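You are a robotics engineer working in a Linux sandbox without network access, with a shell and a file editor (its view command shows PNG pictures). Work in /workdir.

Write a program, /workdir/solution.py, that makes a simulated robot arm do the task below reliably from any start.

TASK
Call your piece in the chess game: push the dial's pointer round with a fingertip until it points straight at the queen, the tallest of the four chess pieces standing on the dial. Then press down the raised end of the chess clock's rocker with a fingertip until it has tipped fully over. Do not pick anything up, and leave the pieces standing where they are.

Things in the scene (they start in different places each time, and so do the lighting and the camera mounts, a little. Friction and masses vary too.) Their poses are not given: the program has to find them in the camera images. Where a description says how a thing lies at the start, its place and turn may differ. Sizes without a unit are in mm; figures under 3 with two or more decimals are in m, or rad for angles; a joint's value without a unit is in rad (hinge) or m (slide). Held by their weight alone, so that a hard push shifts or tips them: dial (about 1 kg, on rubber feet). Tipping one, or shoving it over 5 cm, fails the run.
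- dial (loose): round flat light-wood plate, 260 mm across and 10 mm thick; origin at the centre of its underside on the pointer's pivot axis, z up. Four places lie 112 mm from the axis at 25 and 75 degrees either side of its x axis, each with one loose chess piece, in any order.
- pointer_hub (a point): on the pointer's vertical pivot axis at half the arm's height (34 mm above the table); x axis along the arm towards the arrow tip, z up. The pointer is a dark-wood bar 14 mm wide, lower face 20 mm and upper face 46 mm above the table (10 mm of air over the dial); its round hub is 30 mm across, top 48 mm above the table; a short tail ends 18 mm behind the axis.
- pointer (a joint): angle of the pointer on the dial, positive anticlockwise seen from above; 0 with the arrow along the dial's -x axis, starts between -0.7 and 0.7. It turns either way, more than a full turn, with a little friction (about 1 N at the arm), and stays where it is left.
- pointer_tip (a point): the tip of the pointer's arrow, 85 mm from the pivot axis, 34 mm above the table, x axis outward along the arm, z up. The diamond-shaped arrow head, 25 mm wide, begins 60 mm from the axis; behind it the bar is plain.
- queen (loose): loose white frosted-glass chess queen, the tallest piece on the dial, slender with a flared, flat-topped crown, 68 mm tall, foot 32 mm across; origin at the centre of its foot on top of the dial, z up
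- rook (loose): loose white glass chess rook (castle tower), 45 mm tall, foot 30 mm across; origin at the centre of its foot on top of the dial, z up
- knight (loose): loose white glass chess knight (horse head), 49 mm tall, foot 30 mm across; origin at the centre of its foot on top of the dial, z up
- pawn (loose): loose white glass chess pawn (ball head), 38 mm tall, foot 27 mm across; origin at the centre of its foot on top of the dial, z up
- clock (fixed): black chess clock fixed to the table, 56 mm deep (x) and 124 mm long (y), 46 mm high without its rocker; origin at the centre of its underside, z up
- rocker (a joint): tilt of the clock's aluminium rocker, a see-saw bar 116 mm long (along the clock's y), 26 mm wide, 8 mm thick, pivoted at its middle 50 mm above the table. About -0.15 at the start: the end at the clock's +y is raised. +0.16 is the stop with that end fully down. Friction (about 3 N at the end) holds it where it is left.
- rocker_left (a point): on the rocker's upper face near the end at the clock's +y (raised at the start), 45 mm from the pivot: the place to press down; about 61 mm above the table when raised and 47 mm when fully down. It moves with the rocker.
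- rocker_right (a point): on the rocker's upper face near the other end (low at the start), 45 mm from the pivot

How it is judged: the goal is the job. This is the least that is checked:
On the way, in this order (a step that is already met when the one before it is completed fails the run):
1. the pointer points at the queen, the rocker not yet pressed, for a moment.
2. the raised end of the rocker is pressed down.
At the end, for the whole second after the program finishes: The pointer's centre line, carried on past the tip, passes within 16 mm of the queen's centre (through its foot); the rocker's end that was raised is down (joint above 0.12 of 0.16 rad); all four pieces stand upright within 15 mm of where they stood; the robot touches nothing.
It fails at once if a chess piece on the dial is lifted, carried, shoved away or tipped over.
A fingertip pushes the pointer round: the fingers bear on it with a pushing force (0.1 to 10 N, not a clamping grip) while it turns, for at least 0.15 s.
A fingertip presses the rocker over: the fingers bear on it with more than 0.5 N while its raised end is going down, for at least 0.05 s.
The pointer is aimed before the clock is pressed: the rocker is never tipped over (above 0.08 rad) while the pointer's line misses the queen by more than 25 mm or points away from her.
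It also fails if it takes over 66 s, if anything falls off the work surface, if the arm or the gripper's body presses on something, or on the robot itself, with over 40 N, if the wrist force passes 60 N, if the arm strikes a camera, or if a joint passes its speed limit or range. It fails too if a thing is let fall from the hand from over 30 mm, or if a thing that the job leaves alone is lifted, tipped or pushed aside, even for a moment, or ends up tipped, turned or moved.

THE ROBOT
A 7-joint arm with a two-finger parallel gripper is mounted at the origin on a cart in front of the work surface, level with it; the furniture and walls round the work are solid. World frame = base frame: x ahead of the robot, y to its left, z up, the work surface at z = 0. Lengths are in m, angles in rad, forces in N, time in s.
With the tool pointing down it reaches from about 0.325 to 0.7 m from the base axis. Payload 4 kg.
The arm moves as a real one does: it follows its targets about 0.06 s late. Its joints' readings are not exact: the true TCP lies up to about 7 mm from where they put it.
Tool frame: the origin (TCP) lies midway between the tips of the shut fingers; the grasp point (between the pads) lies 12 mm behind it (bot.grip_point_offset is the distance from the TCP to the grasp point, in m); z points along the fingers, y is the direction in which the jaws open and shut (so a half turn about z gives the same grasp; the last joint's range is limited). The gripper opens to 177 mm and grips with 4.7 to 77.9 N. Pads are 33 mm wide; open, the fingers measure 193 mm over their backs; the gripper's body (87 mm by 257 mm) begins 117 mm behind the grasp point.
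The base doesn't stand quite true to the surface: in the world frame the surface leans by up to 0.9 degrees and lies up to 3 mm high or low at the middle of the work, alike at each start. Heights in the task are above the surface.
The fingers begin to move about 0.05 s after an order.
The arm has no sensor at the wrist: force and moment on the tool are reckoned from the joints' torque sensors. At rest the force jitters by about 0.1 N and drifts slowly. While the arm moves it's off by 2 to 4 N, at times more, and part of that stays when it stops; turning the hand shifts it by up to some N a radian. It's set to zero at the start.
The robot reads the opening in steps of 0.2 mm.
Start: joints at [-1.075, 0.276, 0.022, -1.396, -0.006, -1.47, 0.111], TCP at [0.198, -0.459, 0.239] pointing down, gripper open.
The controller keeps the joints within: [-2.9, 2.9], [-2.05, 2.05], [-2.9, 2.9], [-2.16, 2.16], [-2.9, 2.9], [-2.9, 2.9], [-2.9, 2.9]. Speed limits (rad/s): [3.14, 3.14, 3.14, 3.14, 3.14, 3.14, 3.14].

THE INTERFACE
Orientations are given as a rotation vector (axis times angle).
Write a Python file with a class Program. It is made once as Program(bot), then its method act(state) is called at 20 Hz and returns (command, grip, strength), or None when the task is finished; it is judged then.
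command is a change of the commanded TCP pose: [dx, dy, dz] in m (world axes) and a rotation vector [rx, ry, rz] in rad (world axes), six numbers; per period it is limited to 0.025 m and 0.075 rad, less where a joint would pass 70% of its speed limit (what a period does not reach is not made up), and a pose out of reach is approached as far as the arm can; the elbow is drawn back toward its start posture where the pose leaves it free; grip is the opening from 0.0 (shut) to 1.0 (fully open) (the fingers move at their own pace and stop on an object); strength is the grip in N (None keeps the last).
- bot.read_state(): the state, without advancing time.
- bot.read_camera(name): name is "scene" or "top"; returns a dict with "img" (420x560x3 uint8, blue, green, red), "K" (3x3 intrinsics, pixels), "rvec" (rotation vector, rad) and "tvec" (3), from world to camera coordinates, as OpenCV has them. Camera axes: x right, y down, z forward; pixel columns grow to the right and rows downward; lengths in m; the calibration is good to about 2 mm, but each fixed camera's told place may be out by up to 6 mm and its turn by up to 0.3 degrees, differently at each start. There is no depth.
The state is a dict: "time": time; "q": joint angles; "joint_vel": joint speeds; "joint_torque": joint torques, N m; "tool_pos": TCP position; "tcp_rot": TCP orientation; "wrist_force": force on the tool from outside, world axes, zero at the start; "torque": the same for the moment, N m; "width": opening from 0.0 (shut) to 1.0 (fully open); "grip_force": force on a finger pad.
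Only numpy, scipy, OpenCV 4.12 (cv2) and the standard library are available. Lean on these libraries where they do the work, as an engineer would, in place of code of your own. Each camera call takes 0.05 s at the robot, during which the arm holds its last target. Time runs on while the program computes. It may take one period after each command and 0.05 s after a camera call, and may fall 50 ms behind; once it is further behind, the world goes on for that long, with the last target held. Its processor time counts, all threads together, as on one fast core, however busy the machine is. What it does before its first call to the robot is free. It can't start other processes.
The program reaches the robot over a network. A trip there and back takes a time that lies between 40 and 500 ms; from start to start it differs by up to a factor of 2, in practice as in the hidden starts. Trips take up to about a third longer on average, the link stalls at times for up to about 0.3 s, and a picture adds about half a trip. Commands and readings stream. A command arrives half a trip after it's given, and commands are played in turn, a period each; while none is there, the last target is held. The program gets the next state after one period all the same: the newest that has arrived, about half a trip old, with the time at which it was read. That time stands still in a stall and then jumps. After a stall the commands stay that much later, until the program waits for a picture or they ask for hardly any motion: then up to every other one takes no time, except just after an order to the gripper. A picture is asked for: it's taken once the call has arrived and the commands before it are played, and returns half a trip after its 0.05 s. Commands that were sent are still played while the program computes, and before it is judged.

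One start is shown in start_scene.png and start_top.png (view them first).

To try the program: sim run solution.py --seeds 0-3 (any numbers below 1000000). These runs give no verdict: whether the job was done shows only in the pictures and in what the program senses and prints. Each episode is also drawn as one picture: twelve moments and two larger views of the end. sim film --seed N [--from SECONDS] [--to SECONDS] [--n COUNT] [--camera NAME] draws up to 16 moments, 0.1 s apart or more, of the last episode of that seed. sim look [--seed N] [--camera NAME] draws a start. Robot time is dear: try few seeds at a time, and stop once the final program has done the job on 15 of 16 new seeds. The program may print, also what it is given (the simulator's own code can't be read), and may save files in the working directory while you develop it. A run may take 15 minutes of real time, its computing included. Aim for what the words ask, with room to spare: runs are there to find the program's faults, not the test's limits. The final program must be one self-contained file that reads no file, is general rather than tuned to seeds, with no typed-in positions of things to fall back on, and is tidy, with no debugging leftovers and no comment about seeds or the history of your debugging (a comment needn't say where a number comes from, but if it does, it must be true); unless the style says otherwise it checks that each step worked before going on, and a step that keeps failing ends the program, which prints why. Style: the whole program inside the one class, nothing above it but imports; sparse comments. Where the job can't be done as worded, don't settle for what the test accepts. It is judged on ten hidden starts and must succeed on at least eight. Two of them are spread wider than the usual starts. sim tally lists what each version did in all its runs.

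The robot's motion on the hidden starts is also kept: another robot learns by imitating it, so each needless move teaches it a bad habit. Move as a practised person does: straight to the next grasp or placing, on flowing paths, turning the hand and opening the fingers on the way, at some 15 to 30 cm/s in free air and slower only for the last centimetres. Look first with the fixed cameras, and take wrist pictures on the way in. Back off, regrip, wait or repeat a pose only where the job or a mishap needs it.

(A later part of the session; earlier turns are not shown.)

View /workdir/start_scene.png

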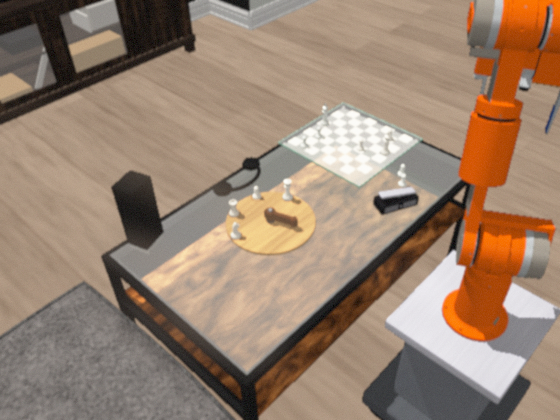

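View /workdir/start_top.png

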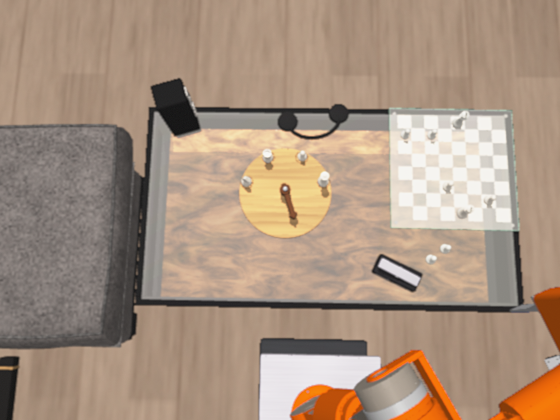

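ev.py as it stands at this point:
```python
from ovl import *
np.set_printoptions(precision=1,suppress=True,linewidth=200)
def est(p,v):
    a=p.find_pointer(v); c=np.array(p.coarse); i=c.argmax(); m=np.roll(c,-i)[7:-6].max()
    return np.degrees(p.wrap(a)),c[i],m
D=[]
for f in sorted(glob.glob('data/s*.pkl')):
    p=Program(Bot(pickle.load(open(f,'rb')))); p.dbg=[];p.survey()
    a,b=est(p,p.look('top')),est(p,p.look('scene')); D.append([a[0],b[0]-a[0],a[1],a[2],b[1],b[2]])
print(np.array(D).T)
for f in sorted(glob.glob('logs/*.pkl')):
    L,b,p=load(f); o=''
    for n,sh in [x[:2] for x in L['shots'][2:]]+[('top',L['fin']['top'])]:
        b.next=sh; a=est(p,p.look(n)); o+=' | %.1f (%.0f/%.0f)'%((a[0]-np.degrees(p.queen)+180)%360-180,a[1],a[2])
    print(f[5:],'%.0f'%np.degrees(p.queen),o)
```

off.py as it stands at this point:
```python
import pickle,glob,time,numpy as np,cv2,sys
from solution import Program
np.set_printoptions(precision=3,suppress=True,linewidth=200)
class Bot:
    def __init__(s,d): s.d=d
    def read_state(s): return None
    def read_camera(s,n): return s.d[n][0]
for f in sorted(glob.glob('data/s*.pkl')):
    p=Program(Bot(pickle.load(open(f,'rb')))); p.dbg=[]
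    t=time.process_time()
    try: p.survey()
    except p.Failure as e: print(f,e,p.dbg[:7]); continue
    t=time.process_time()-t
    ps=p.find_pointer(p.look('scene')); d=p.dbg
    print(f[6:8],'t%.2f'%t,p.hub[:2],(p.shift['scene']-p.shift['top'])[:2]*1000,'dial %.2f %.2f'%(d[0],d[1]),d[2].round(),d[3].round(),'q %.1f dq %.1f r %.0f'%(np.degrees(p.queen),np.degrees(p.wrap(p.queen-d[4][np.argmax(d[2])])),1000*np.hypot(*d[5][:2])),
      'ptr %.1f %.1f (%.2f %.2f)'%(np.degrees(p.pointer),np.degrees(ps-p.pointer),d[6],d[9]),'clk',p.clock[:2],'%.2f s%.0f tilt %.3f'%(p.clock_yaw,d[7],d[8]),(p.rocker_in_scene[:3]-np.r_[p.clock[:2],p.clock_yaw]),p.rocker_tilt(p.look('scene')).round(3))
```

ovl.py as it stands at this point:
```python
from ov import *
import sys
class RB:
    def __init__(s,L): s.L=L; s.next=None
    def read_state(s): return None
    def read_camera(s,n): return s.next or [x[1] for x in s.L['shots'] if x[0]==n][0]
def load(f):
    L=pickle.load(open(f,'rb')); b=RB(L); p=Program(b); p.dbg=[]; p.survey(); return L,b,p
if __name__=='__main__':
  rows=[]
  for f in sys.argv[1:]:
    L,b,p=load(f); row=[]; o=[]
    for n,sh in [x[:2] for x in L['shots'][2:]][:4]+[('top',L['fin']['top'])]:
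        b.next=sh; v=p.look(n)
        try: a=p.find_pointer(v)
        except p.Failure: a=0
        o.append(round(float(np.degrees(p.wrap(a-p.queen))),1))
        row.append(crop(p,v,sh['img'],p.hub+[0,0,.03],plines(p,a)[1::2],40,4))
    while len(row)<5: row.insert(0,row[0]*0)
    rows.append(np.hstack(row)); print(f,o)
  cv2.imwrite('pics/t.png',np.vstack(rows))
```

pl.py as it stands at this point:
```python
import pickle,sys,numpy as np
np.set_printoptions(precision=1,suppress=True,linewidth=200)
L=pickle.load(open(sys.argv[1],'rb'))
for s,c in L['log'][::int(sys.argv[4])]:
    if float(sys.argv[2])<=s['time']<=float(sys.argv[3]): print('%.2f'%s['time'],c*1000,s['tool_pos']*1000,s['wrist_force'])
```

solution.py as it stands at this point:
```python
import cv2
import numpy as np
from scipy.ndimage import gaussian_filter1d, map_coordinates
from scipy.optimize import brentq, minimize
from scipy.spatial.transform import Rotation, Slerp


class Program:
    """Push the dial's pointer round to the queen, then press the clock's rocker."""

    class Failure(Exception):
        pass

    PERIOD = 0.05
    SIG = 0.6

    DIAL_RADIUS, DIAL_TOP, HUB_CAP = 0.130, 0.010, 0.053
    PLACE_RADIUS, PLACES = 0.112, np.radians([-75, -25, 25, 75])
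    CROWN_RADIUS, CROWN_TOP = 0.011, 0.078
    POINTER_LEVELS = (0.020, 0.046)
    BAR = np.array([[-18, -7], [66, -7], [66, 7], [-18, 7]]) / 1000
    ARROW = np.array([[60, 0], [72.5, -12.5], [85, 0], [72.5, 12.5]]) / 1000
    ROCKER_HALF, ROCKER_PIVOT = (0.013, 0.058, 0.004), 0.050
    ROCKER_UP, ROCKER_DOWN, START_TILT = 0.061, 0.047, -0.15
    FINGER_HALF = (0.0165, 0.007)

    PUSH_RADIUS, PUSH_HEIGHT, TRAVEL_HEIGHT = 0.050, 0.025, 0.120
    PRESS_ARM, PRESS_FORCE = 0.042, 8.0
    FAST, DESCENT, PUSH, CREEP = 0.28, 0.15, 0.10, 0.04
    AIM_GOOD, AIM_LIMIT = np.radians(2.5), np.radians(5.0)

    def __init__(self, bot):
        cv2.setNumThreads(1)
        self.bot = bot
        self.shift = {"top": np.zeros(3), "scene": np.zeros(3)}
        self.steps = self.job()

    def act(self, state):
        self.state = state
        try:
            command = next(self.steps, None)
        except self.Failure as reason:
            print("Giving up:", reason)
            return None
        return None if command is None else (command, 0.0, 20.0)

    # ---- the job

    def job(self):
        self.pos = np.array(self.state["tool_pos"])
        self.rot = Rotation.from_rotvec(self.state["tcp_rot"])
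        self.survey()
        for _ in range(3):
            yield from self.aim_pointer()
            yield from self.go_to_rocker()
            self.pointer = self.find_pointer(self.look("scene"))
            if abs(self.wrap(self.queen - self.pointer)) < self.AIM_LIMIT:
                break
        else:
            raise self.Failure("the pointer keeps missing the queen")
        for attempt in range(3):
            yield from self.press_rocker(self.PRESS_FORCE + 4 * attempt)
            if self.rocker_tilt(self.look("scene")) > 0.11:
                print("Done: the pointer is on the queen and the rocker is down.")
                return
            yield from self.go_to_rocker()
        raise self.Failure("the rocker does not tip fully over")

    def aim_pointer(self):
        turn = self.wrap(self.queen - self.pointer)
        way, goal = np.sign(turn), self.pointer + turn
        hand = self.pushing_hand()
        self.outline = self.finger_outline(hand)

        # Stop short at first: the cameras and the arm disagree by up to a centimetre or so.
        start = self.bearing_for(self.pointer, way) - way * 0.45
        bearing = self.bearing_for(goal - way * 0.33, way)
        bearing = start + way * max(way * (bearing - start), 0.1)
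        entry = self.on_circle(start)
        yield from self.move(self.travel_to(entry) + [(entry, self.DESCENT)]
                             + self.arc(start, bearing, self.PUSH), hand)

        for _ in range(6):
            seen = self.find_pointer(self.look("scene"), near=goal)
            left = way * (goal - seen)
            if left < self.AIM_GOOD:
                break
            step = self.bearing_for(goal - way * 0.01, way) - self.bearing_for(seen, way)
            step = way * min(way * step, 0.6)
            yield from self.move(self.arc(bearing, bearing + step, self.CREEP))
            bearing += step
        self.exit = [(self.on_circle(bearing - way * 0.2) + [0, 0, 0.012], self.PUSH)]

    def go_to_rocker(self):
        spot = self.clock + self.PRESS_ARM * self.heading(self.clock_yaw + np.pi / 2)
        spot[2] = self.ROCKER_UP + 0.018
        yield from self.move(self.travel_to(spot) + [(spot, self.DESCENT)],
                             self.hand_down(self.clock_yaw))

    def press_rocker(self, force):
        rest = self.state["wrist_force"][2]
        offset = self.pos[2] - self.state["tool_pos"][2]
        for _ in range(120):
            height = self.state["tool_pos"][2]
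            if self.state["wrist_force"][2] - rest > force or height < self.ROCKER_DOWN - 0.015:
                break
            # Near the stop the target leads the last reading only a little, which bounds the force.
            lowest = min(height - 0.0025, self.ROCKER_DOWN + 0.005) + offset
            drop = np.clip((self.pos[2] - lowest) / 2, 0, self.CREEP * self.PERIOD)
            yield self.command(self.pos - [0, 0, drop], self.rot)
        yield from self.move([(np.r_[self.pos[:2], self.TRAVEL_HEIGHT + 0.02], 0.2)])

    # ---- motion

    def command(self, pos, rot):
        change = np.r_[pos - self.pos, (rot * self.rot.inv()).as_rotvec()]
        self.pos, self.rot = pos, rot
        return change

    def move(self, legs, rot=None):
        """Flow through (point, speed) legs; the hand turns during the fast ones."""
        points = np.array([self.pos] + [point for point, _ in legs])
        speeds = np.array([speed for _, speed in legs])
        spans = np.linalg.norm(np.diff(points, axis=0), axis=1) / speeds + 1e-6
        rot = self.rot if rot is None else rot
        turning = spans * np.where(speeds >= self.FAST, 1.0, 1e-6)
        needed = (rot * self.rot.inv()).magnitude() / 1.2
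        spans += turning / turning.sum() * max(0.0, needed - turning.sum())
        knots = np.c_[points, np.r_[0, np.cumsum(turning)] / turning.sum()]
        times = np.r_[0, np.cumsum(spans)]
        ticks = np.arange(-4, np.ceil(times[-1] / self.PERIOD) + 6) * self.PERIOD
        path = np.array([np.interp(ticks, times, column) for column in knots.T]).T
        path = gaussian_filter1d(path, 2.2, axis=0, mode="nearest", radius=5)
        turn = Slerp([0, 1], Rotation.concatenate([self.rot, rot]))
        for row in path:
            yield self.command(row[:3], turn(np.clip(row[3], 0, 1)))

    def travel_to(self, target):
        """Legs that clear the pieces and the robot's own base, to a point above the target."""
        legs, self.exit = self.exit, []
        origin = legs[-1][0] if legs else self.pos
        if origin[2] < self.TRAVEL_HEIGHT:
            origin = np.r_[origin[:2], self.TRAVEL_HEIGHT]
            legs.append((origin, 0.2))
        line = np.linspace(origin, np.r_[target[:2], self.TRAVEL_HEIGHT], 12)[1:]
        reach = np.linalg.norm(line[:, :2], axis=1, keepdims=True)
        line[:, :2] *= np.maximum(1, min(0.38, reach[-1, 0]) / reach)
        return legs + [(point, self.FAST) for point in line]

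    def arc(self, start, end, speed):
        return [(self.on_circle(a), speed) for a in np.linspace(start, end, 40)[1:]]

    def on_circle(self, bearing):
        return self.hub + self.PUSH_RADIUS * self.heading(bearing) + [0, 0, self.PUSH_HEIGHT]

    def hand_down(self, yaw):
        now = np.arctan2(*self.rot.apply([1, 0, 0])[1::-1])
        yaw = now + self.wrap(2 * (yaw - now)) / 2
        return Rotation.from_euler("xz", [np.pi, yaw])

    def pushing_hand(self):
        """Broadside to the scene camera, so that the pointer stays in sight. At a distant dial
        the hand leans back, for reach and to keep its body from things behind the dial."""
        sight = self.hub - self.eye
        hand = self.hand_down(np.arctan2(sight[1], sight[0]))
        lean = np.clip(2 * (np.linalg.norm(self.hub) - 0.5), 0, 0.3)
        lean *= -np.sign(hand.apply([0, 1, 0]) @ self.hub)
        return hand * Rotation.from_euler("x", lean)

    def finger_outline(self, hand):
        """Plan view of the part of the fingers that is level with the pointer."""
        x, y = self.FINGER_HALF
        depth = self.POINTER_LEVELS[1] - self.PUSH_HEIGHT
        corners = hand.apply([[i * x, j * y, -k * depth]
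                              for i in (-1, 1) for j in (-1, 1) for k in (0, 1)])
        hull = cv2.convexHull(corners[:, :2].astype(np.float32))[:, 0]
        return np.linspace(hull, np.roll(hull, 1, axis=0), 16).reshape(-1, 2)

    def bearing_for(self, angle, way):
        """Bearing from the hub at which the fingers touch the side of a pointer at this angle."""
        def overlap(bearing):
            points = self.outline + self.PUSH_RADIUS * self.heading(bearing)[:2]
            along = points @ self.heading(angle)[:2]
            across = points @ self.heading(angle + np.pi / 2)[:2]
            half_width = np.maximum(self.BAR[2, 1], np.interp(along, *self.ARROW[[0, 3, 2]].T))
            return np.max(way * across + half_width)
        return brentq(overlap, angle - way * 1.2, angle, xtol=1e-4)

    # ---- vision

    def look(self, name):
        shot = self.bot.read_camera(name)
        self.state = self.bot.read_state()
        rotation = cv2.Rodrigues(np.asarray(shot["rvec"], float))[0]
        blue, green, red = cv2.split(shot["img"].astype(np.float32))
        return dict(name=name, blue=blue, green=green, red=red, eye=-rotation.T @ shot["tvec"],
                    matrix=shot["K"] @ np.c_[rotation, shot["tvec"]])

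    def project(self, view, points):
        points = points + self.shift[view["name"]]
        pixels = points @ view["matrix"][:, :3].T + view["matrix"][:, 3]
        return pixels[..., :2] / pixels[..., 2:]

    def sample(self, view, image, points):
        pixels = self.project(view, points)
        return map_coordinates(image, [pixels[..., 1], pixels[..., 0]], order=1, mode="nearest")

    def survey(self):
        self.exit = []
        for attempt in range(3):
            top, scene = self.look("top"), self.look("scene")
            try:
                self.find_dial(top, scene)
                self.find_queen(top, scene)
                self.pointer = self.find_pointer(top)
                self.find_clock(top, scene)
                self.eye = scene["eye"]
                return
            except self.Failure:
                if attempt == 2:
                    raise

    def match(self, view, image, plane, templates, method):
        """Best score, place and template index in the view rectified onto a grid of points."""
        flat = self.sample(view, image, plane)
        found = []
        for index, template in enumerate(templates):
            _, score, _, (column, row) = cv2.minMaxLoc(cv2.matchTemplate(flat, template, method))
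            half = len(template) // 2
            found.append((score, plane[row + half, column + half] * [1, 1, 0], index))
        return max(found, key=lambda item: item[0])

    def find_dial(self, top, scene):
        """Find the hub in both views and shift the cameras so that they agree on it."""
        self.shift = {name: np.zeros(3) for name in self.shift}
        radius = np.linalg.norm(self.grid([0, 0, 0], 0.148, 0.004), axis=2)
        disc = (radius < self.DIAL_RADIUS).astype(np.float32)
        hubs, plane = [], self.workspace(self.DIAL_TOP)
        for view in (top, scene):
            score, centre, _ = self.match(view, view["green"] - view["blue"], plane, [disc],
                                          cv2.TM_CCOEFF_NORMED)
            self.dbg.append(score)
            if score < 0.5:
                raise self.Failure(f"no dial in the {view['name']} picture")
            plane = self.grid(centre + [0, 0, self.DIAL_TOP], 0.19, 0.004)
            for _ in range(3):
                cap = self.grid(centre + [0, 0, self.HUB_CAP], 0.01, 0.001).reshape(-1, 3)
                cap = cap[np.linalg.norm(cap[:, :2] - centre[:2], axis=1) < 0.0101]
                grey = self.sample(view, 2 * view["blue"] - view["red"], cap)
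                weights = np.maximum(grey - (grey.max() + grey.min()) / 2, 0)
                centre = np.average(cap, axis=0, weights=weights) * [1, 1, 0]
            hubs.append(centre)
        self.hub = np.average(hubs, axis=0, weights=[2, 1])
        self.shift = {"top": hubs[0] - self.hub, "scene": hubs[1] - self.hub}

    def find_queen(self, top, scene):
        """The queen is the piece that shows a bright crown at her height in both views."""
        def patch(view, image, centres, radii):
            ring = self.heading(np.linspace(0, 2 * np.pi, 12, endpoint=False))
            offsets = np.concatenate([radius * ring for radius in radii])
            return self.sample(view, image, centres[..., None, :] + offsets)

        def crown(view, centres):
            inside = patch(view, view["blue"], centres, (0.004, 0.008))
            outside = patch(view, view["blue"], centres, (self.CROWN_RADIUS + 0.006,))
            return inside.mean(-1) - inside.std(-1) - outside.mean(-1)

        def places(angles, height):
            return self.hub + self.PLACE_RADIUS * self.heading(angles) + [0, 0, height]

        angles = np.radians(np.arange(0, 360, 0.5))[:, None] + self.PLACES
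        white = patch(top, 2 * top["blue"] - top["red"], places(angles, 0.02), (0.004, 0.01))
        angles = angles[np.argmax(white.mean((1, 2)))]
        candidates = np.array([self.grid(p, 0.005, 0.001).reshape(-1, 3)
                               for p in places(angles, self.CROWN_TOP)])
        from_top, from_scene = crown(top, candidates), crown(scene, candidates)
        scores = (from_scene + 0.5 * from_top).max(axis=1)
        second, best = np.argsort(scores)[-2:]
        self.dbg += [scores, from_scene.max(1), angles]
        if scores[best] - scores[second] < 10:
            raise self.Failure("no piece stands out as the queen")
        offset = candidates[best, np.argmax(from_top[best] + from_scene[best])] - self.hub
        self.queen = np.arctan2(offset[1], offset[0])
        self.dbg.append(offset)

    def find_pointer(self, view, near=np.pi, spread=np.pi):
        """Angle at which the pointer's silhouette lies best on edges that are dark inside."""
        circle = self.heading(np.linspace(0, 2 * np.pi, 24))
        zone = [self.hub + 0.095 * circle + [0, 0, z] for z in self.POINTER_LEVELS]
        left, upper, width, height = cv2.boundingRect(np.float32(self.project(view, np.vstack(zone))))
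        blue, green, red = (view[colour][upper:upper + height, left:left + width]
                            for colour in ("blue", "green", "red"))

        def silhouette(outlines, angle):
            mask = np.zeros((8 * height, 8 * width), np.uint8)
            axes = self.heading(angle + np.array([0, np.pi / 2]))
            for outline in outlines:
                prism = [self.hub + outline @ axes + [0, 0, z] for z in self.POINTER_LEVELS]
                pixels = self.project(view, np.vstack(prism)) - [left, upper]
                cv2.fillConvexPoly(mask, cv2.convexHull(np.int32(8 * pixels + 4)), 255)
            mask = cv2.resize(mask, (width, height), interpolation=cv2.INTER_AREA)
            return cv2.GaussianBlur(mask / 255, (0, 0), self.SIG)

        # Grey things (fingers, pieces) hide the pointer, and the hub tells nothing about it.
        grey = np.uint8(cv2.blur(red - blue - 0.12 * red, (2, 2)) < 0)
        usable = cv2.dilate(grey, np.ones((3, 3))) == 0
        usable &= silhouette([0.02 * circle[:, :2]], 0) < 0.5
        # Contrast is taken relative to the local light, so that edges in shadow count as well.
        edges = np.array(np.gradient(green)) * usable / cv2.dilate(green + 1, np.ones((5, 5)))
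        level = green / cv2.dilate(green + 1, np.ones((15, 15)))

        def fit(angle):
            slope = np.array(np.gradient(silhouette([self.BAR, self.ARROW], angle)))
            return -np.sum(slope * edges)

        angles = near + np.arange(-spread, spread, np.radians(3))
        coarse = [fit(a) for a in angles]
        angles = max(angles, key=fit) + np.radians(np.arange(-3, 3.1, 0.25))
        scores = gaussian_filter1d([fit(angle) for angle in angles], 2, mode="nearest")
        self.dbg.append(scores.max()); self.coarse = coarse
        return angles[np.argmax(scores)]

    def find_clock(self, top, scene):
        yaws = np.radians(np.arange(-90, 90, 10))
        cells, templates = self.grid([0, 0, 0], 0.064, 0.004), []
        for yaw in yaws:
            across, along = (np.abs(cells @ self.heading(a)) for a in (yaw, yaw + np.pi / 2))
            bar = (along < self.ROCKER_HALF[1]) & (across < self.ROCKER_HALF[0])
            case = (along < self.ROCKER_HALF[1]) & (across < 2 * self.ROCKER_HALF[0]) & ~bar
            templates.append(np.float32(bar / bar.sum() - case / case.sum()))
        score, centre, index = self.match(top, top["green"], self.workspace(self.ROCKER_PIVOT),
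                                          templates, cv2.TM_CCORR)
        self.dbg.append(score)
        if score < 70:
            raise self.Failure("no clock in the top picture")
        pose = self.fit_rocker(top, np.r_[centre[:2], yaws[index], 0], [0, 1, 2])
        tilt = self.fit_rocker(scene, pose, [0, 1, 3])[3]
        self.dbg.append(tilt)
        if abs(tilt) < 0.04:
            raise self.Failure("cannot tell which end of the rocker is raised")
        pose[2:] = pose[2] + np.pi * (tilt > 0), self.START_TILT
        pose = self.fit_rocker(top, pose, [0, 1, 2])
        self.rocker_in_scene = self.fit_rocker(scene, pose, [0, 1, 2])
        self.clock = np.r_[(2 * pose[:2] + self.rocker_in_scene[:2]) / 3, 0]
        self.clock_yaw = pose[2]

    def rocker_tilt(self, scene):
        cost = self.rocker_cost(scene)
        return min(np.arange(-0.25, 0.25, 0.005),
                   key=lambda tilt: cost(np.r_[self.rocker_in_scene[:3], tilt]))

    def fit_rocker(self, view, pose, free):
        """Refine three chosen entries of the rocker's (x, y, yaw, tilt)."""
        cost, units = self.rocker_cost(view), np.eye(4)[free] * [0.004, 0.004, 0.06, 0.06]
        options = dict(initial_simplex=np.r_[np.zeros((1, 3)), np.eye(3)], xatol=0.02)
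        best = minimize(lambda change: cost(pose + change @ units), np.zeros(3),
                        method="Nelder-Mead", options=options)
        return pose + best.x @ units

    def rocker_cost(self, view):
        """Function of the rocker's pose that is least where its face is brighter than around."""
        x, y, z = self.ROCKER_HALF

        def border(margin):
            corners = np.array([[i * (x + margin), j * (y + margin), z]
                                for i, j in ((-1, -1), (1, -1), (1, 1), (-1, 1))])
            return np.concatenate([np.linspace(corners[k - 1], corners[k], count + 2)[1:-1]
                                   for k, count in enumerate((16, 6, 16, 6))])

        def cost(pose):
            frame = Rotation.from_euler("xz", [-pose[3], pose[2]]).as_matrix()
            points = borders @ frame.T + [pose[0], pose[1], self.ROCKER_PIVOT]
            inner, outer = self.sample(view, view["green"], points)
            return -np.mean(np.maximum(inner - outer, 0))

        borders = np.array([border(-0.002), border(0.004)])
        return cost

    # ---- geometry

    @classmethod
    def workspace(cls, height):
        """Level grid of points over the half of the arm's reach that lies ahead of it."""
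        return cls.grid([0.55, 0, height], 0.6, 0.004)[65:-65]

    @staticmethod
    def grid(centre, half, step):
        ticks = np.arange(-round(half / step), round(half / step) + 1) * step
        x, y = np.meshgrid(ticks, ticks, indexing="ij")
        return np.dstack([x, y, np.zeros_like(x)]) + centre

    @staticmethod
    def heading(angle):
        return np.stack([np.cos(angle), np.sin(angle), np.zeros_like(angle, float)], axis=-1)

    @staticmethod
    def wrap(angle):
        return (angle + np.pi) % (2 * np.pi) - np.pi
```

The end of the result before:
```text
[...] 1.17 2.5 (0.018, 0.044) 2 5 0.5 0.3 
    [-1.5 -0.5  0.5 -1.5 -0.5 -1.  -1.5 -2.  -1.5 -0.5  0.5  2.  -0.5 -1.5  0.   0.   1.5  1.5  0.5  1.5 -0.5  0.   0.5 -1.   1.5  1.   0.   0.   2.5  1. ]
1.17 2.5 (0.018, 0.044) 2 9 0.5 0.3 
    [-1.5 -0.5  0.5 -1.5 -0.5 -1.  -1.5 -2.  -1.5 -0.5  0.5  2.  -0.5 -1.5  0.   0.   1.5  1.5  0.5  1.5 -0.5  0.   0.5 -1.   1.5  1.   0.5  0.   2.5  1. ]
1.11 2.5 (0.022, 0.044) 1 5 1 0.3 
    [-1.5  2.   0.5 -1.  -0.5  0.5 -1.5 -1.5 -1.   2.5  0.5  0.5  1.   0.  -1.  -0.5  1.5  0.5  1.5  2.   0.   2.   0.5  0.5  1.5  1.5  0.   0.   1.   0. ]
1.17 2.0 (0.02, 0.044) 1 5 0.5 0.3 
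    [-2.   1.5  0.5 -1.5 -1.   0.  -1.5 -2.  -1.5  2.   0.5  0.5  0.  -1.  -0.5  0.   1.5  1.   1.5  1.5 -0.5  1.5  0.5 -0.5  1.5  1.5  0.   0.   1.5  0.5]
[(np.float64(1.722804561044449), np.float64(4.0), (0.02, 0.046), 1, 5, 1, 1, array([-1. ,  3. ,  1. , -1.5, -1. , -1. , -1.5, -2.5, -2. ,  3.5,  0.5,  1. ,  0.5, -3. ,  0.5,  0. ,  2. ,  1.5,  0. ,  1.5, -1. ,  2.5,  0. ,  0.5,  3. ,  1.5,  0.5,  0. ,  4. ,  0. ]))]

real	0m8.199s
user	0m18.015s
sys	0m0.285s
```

```bash
cd /workdir; python3 - <<'E'
s=open('solution.py').read()
def rep(a,b):
    global s
    assert s.count(a)==1,a
    s=s.replace(a,b)
def between(a,b,new):
    global s
    i=s.index(a); j=s.index(b,i); s=s[:i]+new+s[j:]
rep("    SIG = 0.6\n",""); rep("self.SIG","0.6"); rep("0.010, 0.053","0.010, 0.055")
rep("0.050, 0.025, 0.120","0.054, 0.025, 0.120"); rep("0.042, 8.0","0.046, 10.0")
rep("(0.0165, 0.007)","(0.0165, 0.006)")
rep("np.radians(2.5), np.radians(5.0)","np.radians(2.0), np.radians(4.5)")
between("        # Contrast is taken","    def find_clock",'''        # Contrast is relative to the local light. Lower edges count less: shadows blur them.
        light = np.sqrt(green + 1)
        edges = np.array(np.gradient(light)) * usable / cv2.dilate(light, np.ones((5, 5)))
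        edges *= np.where(edges[0] > 0, 0.3, 1)

        def fit(angle):
            return -np.sum(edges * np.gradient(silhouette([self.BAR, self.ARROW], angle)))

        angles = near + np.arange(-spread, spread, np.radians(3))
        self.coarse = [fit(a) for a in angles]
        angles = max(angles, key=fit) + np.radians(np.arange(-3, 3.1, 0.25))
        scores = gaussian_filter1d([fit(angle) for angle in angles], 2, mode="nearest")
        self.dbg.append(scores.max())
        return angles[np.argmax(scores)] if scores.max() > 0.6 else None

    def locate_pointer(self, view, expected):
        for spread in (0.5, np.pi):
            angle = self.find_pointer(view, expected, spread)
            if angle is not None:
                return angle
        raise self.Failure("the pointer cannot be seen")

''')
open('solution.py','w').write(s)
E
sed -i 's/%.0f\/%.0f/%.1f\/%.1f/' ev.py; python3 ev.py; python3 off.py | cut -c1-170
```

```text
[[ 161.5 -152.  -176.   170.2  165.5 -165.   147.2  170.7 -169.5 -123.   138.7  153.2 -168.8 -158.3]
 [  -1.2    0.8    0.5   -1.3   -0.8    0.    -1.3   -1.8   -1.2    1.8    0.5    0.2   -0.2   -0.8]
 [   3.7    3.7    2.6    4.1    3.9    4.     3.1    3.9    3.6    4.3    3.4    3.6    3.6    3.3]
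 [   0.4    0.3    0.7    0.2    0.1    0.2    0.2    0.1    0.1    0.4    0.2    0.6    0.2    0.2]
 [   2.6    4.     3.5    3.6    3.     4.4    2.2    3.2    3.7    3.9    2.     1.8    3.7    4.2]
 [   0.2    1.     0.2    0.3    0.2    0.7    0.2    0.2    0.4    2.2    0.4    0.5    0.8    0.8]]
118114.pkl 106  | 27.4 (2.0/0.4) | 3.4 (2.9/0.4) | 0.1 (2.9/0.4) | -0.1 (2.7/0.2) | -0.1 (2.7/0.2) | -0.1 (4.5/0.2)
119907.pkl -19  | -31.6 (2.6/1.8) | 12.9 (2.2/1.5) | 13.2 (3.6/0.7) | 5.4 (2.3/1.9) | 5.9 (3.3/0.5) | 6.2 (2.4/2.1) | 6.2 (3.2/0.5) | 5.2 (4.3/0.7)
124147.pkl -59  | -25.0 (1.9/0.4) | -1.3 (1.4/0.2) | -1.3 (2.5/0.2) | -1.3 (2.6/0.2) | -2.0 (4.5/0.3)
129188.pkl -2  | -28.2 (2.2/0.4) | 12.3 (2.2/0.5) | 12.8 (2.9/0.6) | 11.1 (1.3/0.6) | 12.8 (2.8/0.6) | 11.1 (1.3/0.5) | 10.3 (1.3/0.6) | 8.3 (2.9/0.6) | 8.8 (3.5/0.6)
130059.pkl -90  | -19.7 (3.1/1.1) | -2.5 (3.5/1.3) | 1.8 (3.5/1.3) | 2.8 (4.3/1.1) | 3.0 (4.3/1.1) | 2.3 (4.3/0.1)
144109.pkl -4  | 12.8 (1.6/1.4) | 12.0 (2.9/0.5) | 10.8 (1.5/1.2) | 10.8 (2.9/0.6) | 10.8 (1.5/1.1) | 11.0 (2.9/0.5) | 9.8 (4.2/0.1)
91680.pkl 16  | 13.8 (1.9/0.8) | -6.7 (2.0/0.6) | -6.2 (3.1/0.7) | -6.4 (3.2/0.7) | -6.7 (3.0/0.3)
97391.pkl 58  | 28.8 (3.9/0.6) | -5.5 (3.0/1.1) | -4.7 (3.9/0.9) | -4.7 (3.9/1.0) | -6.2 (4.7/0.2)
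00 t0.10 [0.595 0.267] [-17.911   5.98 ] dial 0.83 0.83 [ 25. 127.  -5.   4.] [-5. 85. -5. -1.] q -59.0 dq -3.0 r 112 ptr 161.5 -1.2 (3.69 2.67) clk [ 0.509 -0.093] -0.08
01 t0.10 [0.481 0.24 ] [1.224 3.323] dial 0.84 0.75 [  3.  25.  -8. 142.] [-1. -4. -6. 96.] q 106.1 dq 1.1 r 112 ptr 208.0 0.8 (3.81 4.03) clk [ 0.477 -0.03 ] 0.23 s136 t
02 t0.10 [0.544 0.186] [-15.288  15.97 ] dial 0.85 0.82 [  9.  20. 121.   4.] [16. -2. 80.  6.] q -2.1 dq -1.1 r 109 ptr 184.0 0.5 (2.64 3.65) clk [ 0.554 -0.05 ] 0.01 s1
03 t0.10 [0.476 0.206] [1.132 9.089] dial 0.87 0.82 [ 28. 122.  -6.  20.] [ 24.  80.  -1. -12.] q -18.7 dq 0.8 r 110 ptr 170.2 -1.2 (4.17 3.67) clk [ 0.532 -0.011] 0.22 s
04 t0.10 [0.543 0.239] [1.433 5.631] dial 0.86 0.83 [ 14. -10. 142.  22.] [ -1.  -4.  99. -12.] q -3.5 dq -0.0 r 111 ptr 165.5 -0.8 (3.90 2.97) clk [ 0.445 -0.041] 0.43 s
05 t0.10 [0.565 0.287] [2.239 7.817] dial 0.87 0.84 [138.  -7.  17.  -6.] [94.  0. -8.  2.] q -90.0 dq -2.0 r 111 ptr 195.0 0.0 (3.98 4.34) clk [ 0.4   -0.147] -0.19 s134
06 t0.09 [0.565 0.133] [4.257 6.743] dial 0.84 0.79 [ 22. -10. 136.  12.] [-1. -2. 96. 15.] q 16.2 dq -0.8 r 110 ptr 147.2 -1.2 (3.11 2.24) clk [ 0.57  -0.092] -0.07 s111
07 t0.10 [0.597 0.165] [-14.285   7.832] dial 0.88 0.86 [ -4.  37.  -9. 152.] [-2.  6.  2. 99.] q 57.7 dq 0.7 r 112 ptr 170.7 -1.7 (3.90 3.22) clk [ 0.442 -0.028] 0.28 s1
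08 t0.10 [0.575 0.174] [6.722 2.66 ] dial 0.89 0.85 [-12. 149.  -6.  25.] [-4. 96. -1. -9.] q -5.6 dq -0.1 r 110 ptr 190.5 -1.2 (3.81 3.66) clk [ 0.443 -0.066] 0.34 s145 
09 t0.10 [0.585 0.207] [-14.481   9.167] dial 0.83 0.79 [142.   1.   5.  15.] [94.  6. -5. 11.] q -56.4 dq 0.1 r 110 ptr 237.0 1.7 (4.25 3.99) clk [ 0.507 -0.047] 0.33 s1
10 t0.10 [0.532 0.111] [-3.051  5.458] dial 0.85 0.80 [  6. 118.  -8.  27.] [ 0. 75. -1. -3.] q -48.6 dq 1.4 r 110 ptr 138.7 0.5 (3.44 2.07) clk [ 0.439 -0.158] -0.33 s13
11 t0.10 [0.5  0.08] [-0.294  5.761] dial 0.82 0.72 [  7. 105.  24.  -2.] [11. 67. -0.  4.] q -57.1 dq -1.1 r 112 ptr 153.2 0.2 (3.58 1.82) clk [ 0.445 -0.142] -0.57 s115
12 t0.10 [0.605 0.209] [-2.053 -1.689] dial 0.82 0.79 [132.  -3. -10.  13.] [82.  8. -3. -7.] q -97.1 dq 0.9 r 110 ptr 191.2 -0.2 (3.60 3.72) clk [ 0.544 -0.071] 0.39 s13
13 t0.10 [0.547 0.232] [-9.095  1.137] dial 0.89 0.81 [ 27. -14. 130.   2.] [-8. -3. 89. -0.] q 9.4 dq -0.1 r 113 ptr 201.7 -0.8 (3.30 4.18) clk [ 0.476 -0.047] -0.56 s12
```

```bash
cd /workdir; python3 - <<'E'
s=open('solution.py').read()
def rep(a,b):
    global s
    assert s.count(a)==1,a
    s=s.replace(a,b)
def between(a,b,new):
    global s
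    i=s.index(a); j=s.index(b,i); s=s[:i]+new+s[j:]
between("        self.survey()\n","    def go_to_rocker",'''        self.survey()
        self.choose_pushing_hand()
        # The cameras and the arm disagree by a centimetre or so: the first push stops well short.
        for short in (0.30, 0.12, 0.12):
            yield from self.aim_pointer(short)
            yield from self.go_to_rocker()
            self.pointer = self.locate_pointer(self.look("scene"), self.queen)
            if abs(self.wrap(self.queen - self.pointer)) < self.AIM_LIMIT:
                break
        else:
            raise self.Failure("the pointer keeps missing the queen")
        for attempt in range(3):
            if attempt:
                yield from self.go_to_rocker()
                yield from (np.zeros(6) for _ in range(10))
            stopped = yield from self.press_rocker(self.PRESS_FORCE + 4 * attempt)
            if self.rocker_tilt(self.look("scene")) > 0.09 and stopped:
                print("Done: the pointer is on the queen and the rocker is down.")
                return
        raise self.Failure("the rocker does not tip fully over")

    def aim_pointer(self, short):
        turn = self.wrap(self.queen - self.pointer)
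        way, goal = np.sign(turn), self.pointer + turn
        start = self.bearing_for(self.pointer, way) + self.bearing_error - way * 0.42
        expected = self.pointer + way * max(abs(turn) - short, 0)
        bearing = self.bearing_for(goal - way * short, way) + self.bearing_error
        entry = self.on_circle(start)
        yield from self.move(self.travel_to(entry) + [(entry, self.DESCENT)]
                             + self.arc(start, bearing, self.PUSH), self.hand)

        for _ in range(7):
            seen = self.find_pointer(self.look("scene"), expected, 0.4)
            if seen is None:
                break
            self.bearing_error = bearing - self.bearing_for(seen, way)
            left = way * (goal - seen)
            if left < self.AIM_GOOD:
                break
            # An overshoot costs a trip round the pointer, so a long step keeps something back.
            expected = goal - way * max(0.3 * (left - 0.1), 0.005)
            start, bearing = bearing, self.bearing_for(expected, way) + self.bearing_error
            yield from self.move(self.arc(start, bearing, self.CREEP))
        self.exit = [(self.on_circle(bearing - way * 0.2) + [0, 0, 0.012], self.PUSH)]

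''')
rep('''        rest = self.state["wrist_force"][2]
''','''        """Press until the force rises, then lift clear. Tells whether the stop was felt."""
        rest = self.state["wrist_force"][2]
''')
rep('''            if self.state["wrist_force"][2] - rest > force or height''','''            stopped = self.state["wrist_force"][2] - rest > force
            if stopped or height''')
rep('''self.TRAVEL_HEIGHT + 0.02], 0.2)])
''','''self.TRAVEL_HEIGHT + 0.02], 0.2)])
        return stopped
''')
rep('''        self.steps = self.job()
''','''        self.exit = []
        self.bearing_error = 0.0
        self.steps = self.job()
''')
rep('''    def survey(self):
        self.exit = []
''','''    def survey(self):
''')
rep("self.pointer = self.find_pointer(top)","self.pointer = self.locate_pointer(top)")
rep("view, expected):\n        for spread in (0.5, np.pi):\n            angle = self.find_pointer(view, expected, spread)","view, expected=None):\n        for near, spread in [(expected, 0.5)] * (expected is not None) + [(0, np.pi)]:\n            angle = self.find_pointer(view, near, spread)")
between("    def on_circle","    def hand_down",'''    def on_circle(self, bearing):
        return self.centre + self.PUSH_RADIUS * self.heading(bearing)

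''')
between("    def pushing_hand","    def bearing_for",'''    def choose_pushing_hand(self):
        """Broadside to the scene camera, so that the pointer stays in sight. At a distant dial
        the hand leans back, for reach and to keep its body from things behind the dial."""
        sight = self.hub - self.eye
        upright = self.hand_down(np.arctan2(sight[1], sight[0]))
        lean = np.clip(2 * (np.linalg.norm(self.hub) - 0.5), 0, 0.3)
        lean *= -np.sign(upright.apply([0, 1, 0]) @ self.hub)
        self.hand = upright * Rotation.from_euler("x", lean)

        # The fingers circle the hub at the level of the pointer's upper face.
        depth = self.POINTER_LEVELS[1] - self.PUSH_HEIGHT
        self.centre = self.hub + [0, 0, self.POINTER_LEVELS[1]] + self.hand.apply([0, 0, depth])
        x, y = self.FINGER_HALF
        corners = self.hand.apply([[i * x, j * y, z]
                                   for i in (-1, 1) for j in (-1, 1) for z in (0, depth)])
        hull = cv2.convexHull(np.float32(corners[:, :2]))[:, 0]
        self.outline = np.linspace(hull, np.roll(hull, 1, axis=0), 16).reshape(-1, 2)

''')
open('solution.py','w').write(s)
s=open('wrap.txt').read()
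between("        print('t=","        return r","        print('t=%.1f %s err %s score %.1f' % (self.state['time'], view['name'], r if r is None else round(np.degrees(self.wrap(r - self.queen)), 1), self.dbg[-1]))\n")
rep("            name =","            self.bot.read_camera = lambda n: fin[n]; print('FINAL', end=' '); self.find_pointer(self.look('top'), self.queen, 0.4)\n            name =")
rep("self.hub.round(3))","self.hub.round(3), round(np.degrees(self.queen)), self.clock.round(3), round(self.clock_yaw, 2))")
open('wrap.txt','w').write(s)
E
mkdir old; mv logs/* old; cat solution.py wrap.txt > dev.py && sim run dev.py --seeds 2-4,6,7,9 | grep -v printed
```

```text
seed 2: ran (15.17 s, 0.1 s of it while the program computed)
  peaks (forces smoothed over 0.04 s; joint_speed as a share of its limit): {'wrist_N': 16.32, 'joint_speed': 0.47}
    t=0.5 top err -173.9 score 2.6
    t=6.4 scene err -22.1 score 1.7
    t=7.6 scene err 1.2 score 1.8
    t=9.9 scene err 0.1 score 2.8
    tilt 0.130
    Done: the pointer is on the queen and the rocker is down.
    FINAL t=13.8 top err 0.8 score 3.5
    logs/129188.pkl [0.544 0.186 0.   ] -2 [ 0.554 -0.05   0.   ] 0.01
seed 3: ran (16.27 s, 0.11 s of it while the program computed)
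  peaks (forces smoothed over 0.04 s; joint_speed as a share of its limit): {'wrist_N': 21.09, 'joint_speed': 0.47}
    t=0.5 top err -171.1 score 4.2
    t=6.5 scene err -29.1 score 2.2
    t=7.8 scene err -2.9 score 2.1
    t=8.6 scene err 0.0 score 2.0
    t=11.1 scene err -0.4 score 3.0
    tilt 0.155
    Done: the pointer is on the queen and the rocker is down.
    FINAL t=14.9 top err -2.4 score 3.9
    logs/119907.pkl [0.476 0.206 0.   ] -19 [ 0.532 -0.011  0.   ] 0.22
seed 4: ran (29.02 s, 0.1 s of it while the program computed)
  peaks (forces smoothed over 0.04 s; joint_speed as a share of its limit): {'wrist_N': 25.15, 'joint_speed': 0.45}
    t=0.7 top err 169.0 score 3.9
    t=6.8 scene err 9.5 score 1.8
    t=8.0 scene err 3.0 score 1.9
    t=9.0 scene err -0.6 score 1.9
    t=11.9 scene err -0.1 score 3.1
    tilt 0.015
    tilt 0.040
    tilt 0.045
    Giving up: the rocker does not tip fully over
    FINAL t=27.6 top err -1.7 score 4.4
    logs/144109.pkl [0.543 0.239 0.   ] -4 [ 0.445 -0.041  0.   ] 0.43
seed 6: ran (15.43 s, 0.09 s of it while the program computed)
  peaks (forces smoothed over 0.04 s; joint_speed as a share of its limit): {'wrist_N': 17.99, 'joint_speed': 0.42}
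    t=0.6 top err 131.1 score 3.1
    t=6.0 scene err 12.8 score 2.0
    t=7.2 scene err -2.8 score 2.0
    t=9.8 scene err -1.1 score 3.1
    tilt 0.160
    Done: the pointer is on the queen and the rocker is down.
    FINAL t=14.0 top err -0.9 score 3.3
    logs/91680.pkl [0.565 0.133 0.   ] 16 [ 0.57  -0.092  0.   ] -0.07
seed 7: ran (16.9 s, 0.12 s of it while the program computed)
  peaks (forces smoothed over 0.04 s; joint_speed as a share of its limit): {'wrist_N': 24.3, 'joint_speed': 0.43}
    t=0.5 top err 113.0 score 3.9
    t=5.8 scene err 25.3 score 3.5
    t=7.1 scene err 3.7 score 3.0
    t=8.0 scene err 0.6 score 2.9
    t=10.7 scene err 0.9 score 3.8
    tilt 0.115
    Done: the pointer is on the queen and the rocker is down.
    FINAL t=15.5 top err -0.4 score 4.4
    logs/97391.pkl [0.597 0.165 0.   ] 58 [ 0.442 -0.028  0.   ] 0.28
seed 9: ran (16.32 s, 0.1 s of it while the program computed)
  peaks (forces smoothed over 0.04 s; joint_speed as a share of its limit): {'wrist_N': 18.52, 'joint_speed': 0.44}
    t=0.6 top err -66.6 score 4.2
    t=5.6 scene err -21.6 score 2.0
    t=6.9 scene err -3.4 score 2.4
    t=7.9 scene err -1.2 score 2.4
    t=10.6 scene err -0.1 score 2.3
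    tilt 0.130
    Done: the pointer is on the queen and the rocker is down.
    FINAL t=14.9 top err -0.4 score 4.1
    logs/86570.pkl [0.585 0.207 0.   ] -56 [ 0.507 -0.047  0.   ] 0.33
seed 2 drawn, picture: /workdir/pics/film_46_2.png
seed 3 drawn, picture: /workdir/pics/film_46_3.png
seed 4 drawn, picture: /workdir/pics/film_46_4.png
seed 6 drawn, picture: /workdir/pics/film_46_6.png
seed 7 drawn, picture: /workdir/pics/film_46_7.png
seed 9 drawn, picture: /workdir/pics/film_46_9.png
6 run
```

```bash
cd /workdir; cat > rk.py <<'E'
from ovl import *
ims=[]
for f in sorted(glob.glob('logs/*.pkl'))+glob.glob('old/124*')+glob.glob('old/1300*'):
    L,b,p=load(f)
    for sh in (L['shots'][1][1],L['shots'][-1][1]):
        b.next=sh; v=p.look('scene'); tl=p.rocker_tilt(v); cx,cy,yaw=p.rocker_in_scene[:3]; ls=[]
        for t,c in ((tl,(0,0,255)),(np.sign(tl)*.155,(0,255,0))):
            ls.append((Rotation.from_euler('xz',[-t,yaw]).apply([[i*.013,j*.058,.004] for i,j in ((-1,-1),(1,-1),(1,1),(-1,1))])+[cx,cy,.05],c))
        ims.append(crop(p,v,sh['img'],p.clock+[0,0,.05],ls,22,9)); print(f,round(tl,3))
cv2.imwrite('pics/t.png',np.vstack([np.hstack(ims[i:i+4]) for i in range(0,16,4)]))
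E
python3 rk.py; python3 pl.py logs/144109.pkl 12 15.5 2
```

View /workdir/pics/t.png

```text
logs/119907.pkl -0.155
logs/119907.pkl 0.155
logs/129188.pkl -0.14
logs/129188.pkl 0.13
logs/144109.pkl -0.14
logs/144109.pkl 0.045
logs/86570.pkl -0.15
logs/86570.pkl 0.13
logs/91680.pkl -0.13
logs/91680.pkl 0.16
logs/97391.pkl -0.13
logs/97391.pkl 0.115
old/124147.pkl -0.15
old/124147.pkl 0.165
old/130059.pkl -0.12
old/130059.pkl 0.215
12.02 [425.7   0.7  73. ] [424.8  -0.8  83. ] [ 5.6  1.1 -0.6]
12.10 [425.7   0.7  69. ] [424.7  -1.   82.8] [ 6.2  0.7 -0.8]
12.22 [425.7   0.7  65. ] [425.1  -1.2  82.1] [ 5.7  2.1 -0.1]
12.31 [425.7   0.7  61. ] [425.   -1.4  79.4] [6.  0.7 0.6]
12.39 [425.7   0.7  57. ] [424.7  -1.5  76.2] [4.2 2.5 2.1]
12.52 [425.7   0.7  53. ] [424.7  -1.1  71.2] [ 6.   1.8 -0.5]
12.60 [425.7   0.7  49.4] [424.7  -0.9  67.9] [ 4.   2.3 -0. ]
12.72 [425.7   0.7  48.1] [424.7  -0.7  63.2] [ 4.3 -0.1  0.5]
12.82 [425.7   0.7  47.8] [424.6  -0.5  59. ] [4.5 0.8 2.4]
12.92 [425.7   0.7  47.7] [424.4  -0.   55.4] [2.1 0.7 3.3]
13.02 [425.7   0.7  46.4] [424.3   0.2  52.4] [3.5 1.8 2.8]
13.10 [425.7   0.7  45.3] [424.3   0.3  51.6] [2.5 1.5 3.1]
13.22 [425.7   0.7  44.7] [424.3   0.3  51.3] [3.2 2.3 4.2]
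13.30 [425.7   0.7  44.4] [424.3   0.3  51. ] [3.9 2.9 4.8]
13.42 [425.7   0.7  43.4] [424.4   0.2  49.6] [2.1 3.9 3.6]
13.51 [425.7   0.7  42.4] [424.6   0.   48.7] [2.2 2.8 2.4]
13.61 [425.7   0.7  41.7] [424.7  -0.1  48.2] [3.3 3.4 2.9]
13.71 [425.7   0.7  41.3] [424.8  -0.2  47.8] [2.8 4.2 2.6]
13.82 [425.7   0.7  40.4] [424.8  -0.3  46.7] [4.2 2.8 2.1]
13.91 [425.7   0.7  39.5] [424.8  -0.4  45.8] [4.2 3.9 2.6]
14.02 [425.7   0.7  38.8] [424.9  -0.4  45.3] [4.4 3.6 4.7]
14.12 [425.7   0.7  38.4] [424.9  -0.4  45. ] [2.7 3.9 9.7]
14.21 [425.7   0.7  39. ] [424.9  -0.4  44.8] [ 1.5  4.8 15.1]
14.32 [425.7   0.7  42.7] [425.   -0.4  44.5] [-0.2  5.6 20.1]
14.43 [425.7   0.7  52.7] [425.   -0.4  44.4] [-0.9  5.8 23.8]
14.52 [425.7   0.7  69. ] [425.   -0.4  44.3] [-0.5  6.2 24. ]
14.62 [425.7   0.7  88.4] [424.9  -0.4  44.4] [ 1.2  6.  20.2]
14.72 [425.7   0.7 107.8] [424.7  -1.   46.9] [ 6.8  0.7 -3.9]
14.82 [425.7   0.7 124.5] [422.8  -3.3  59. ] [ 4.2 -0.1 -1.2]
14.90 [425.7   0.7 135.1] [422.4  -3.1  72.1] [ 4.8  0.5 -1.8]
14.99 [425.7   0.7 139.2] [422.8  -2.8  90. ] [ 2.6  2.4 -0.6]
15.10 [425.7   0.7 140. ] [423.1  -2.5 110.9] [ 5.   0.5 -1.2]
15.22 [425.7   0.7 139.8] [423.5  -2.2 128.9] [ 4.1  1.5 -1.5]
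```

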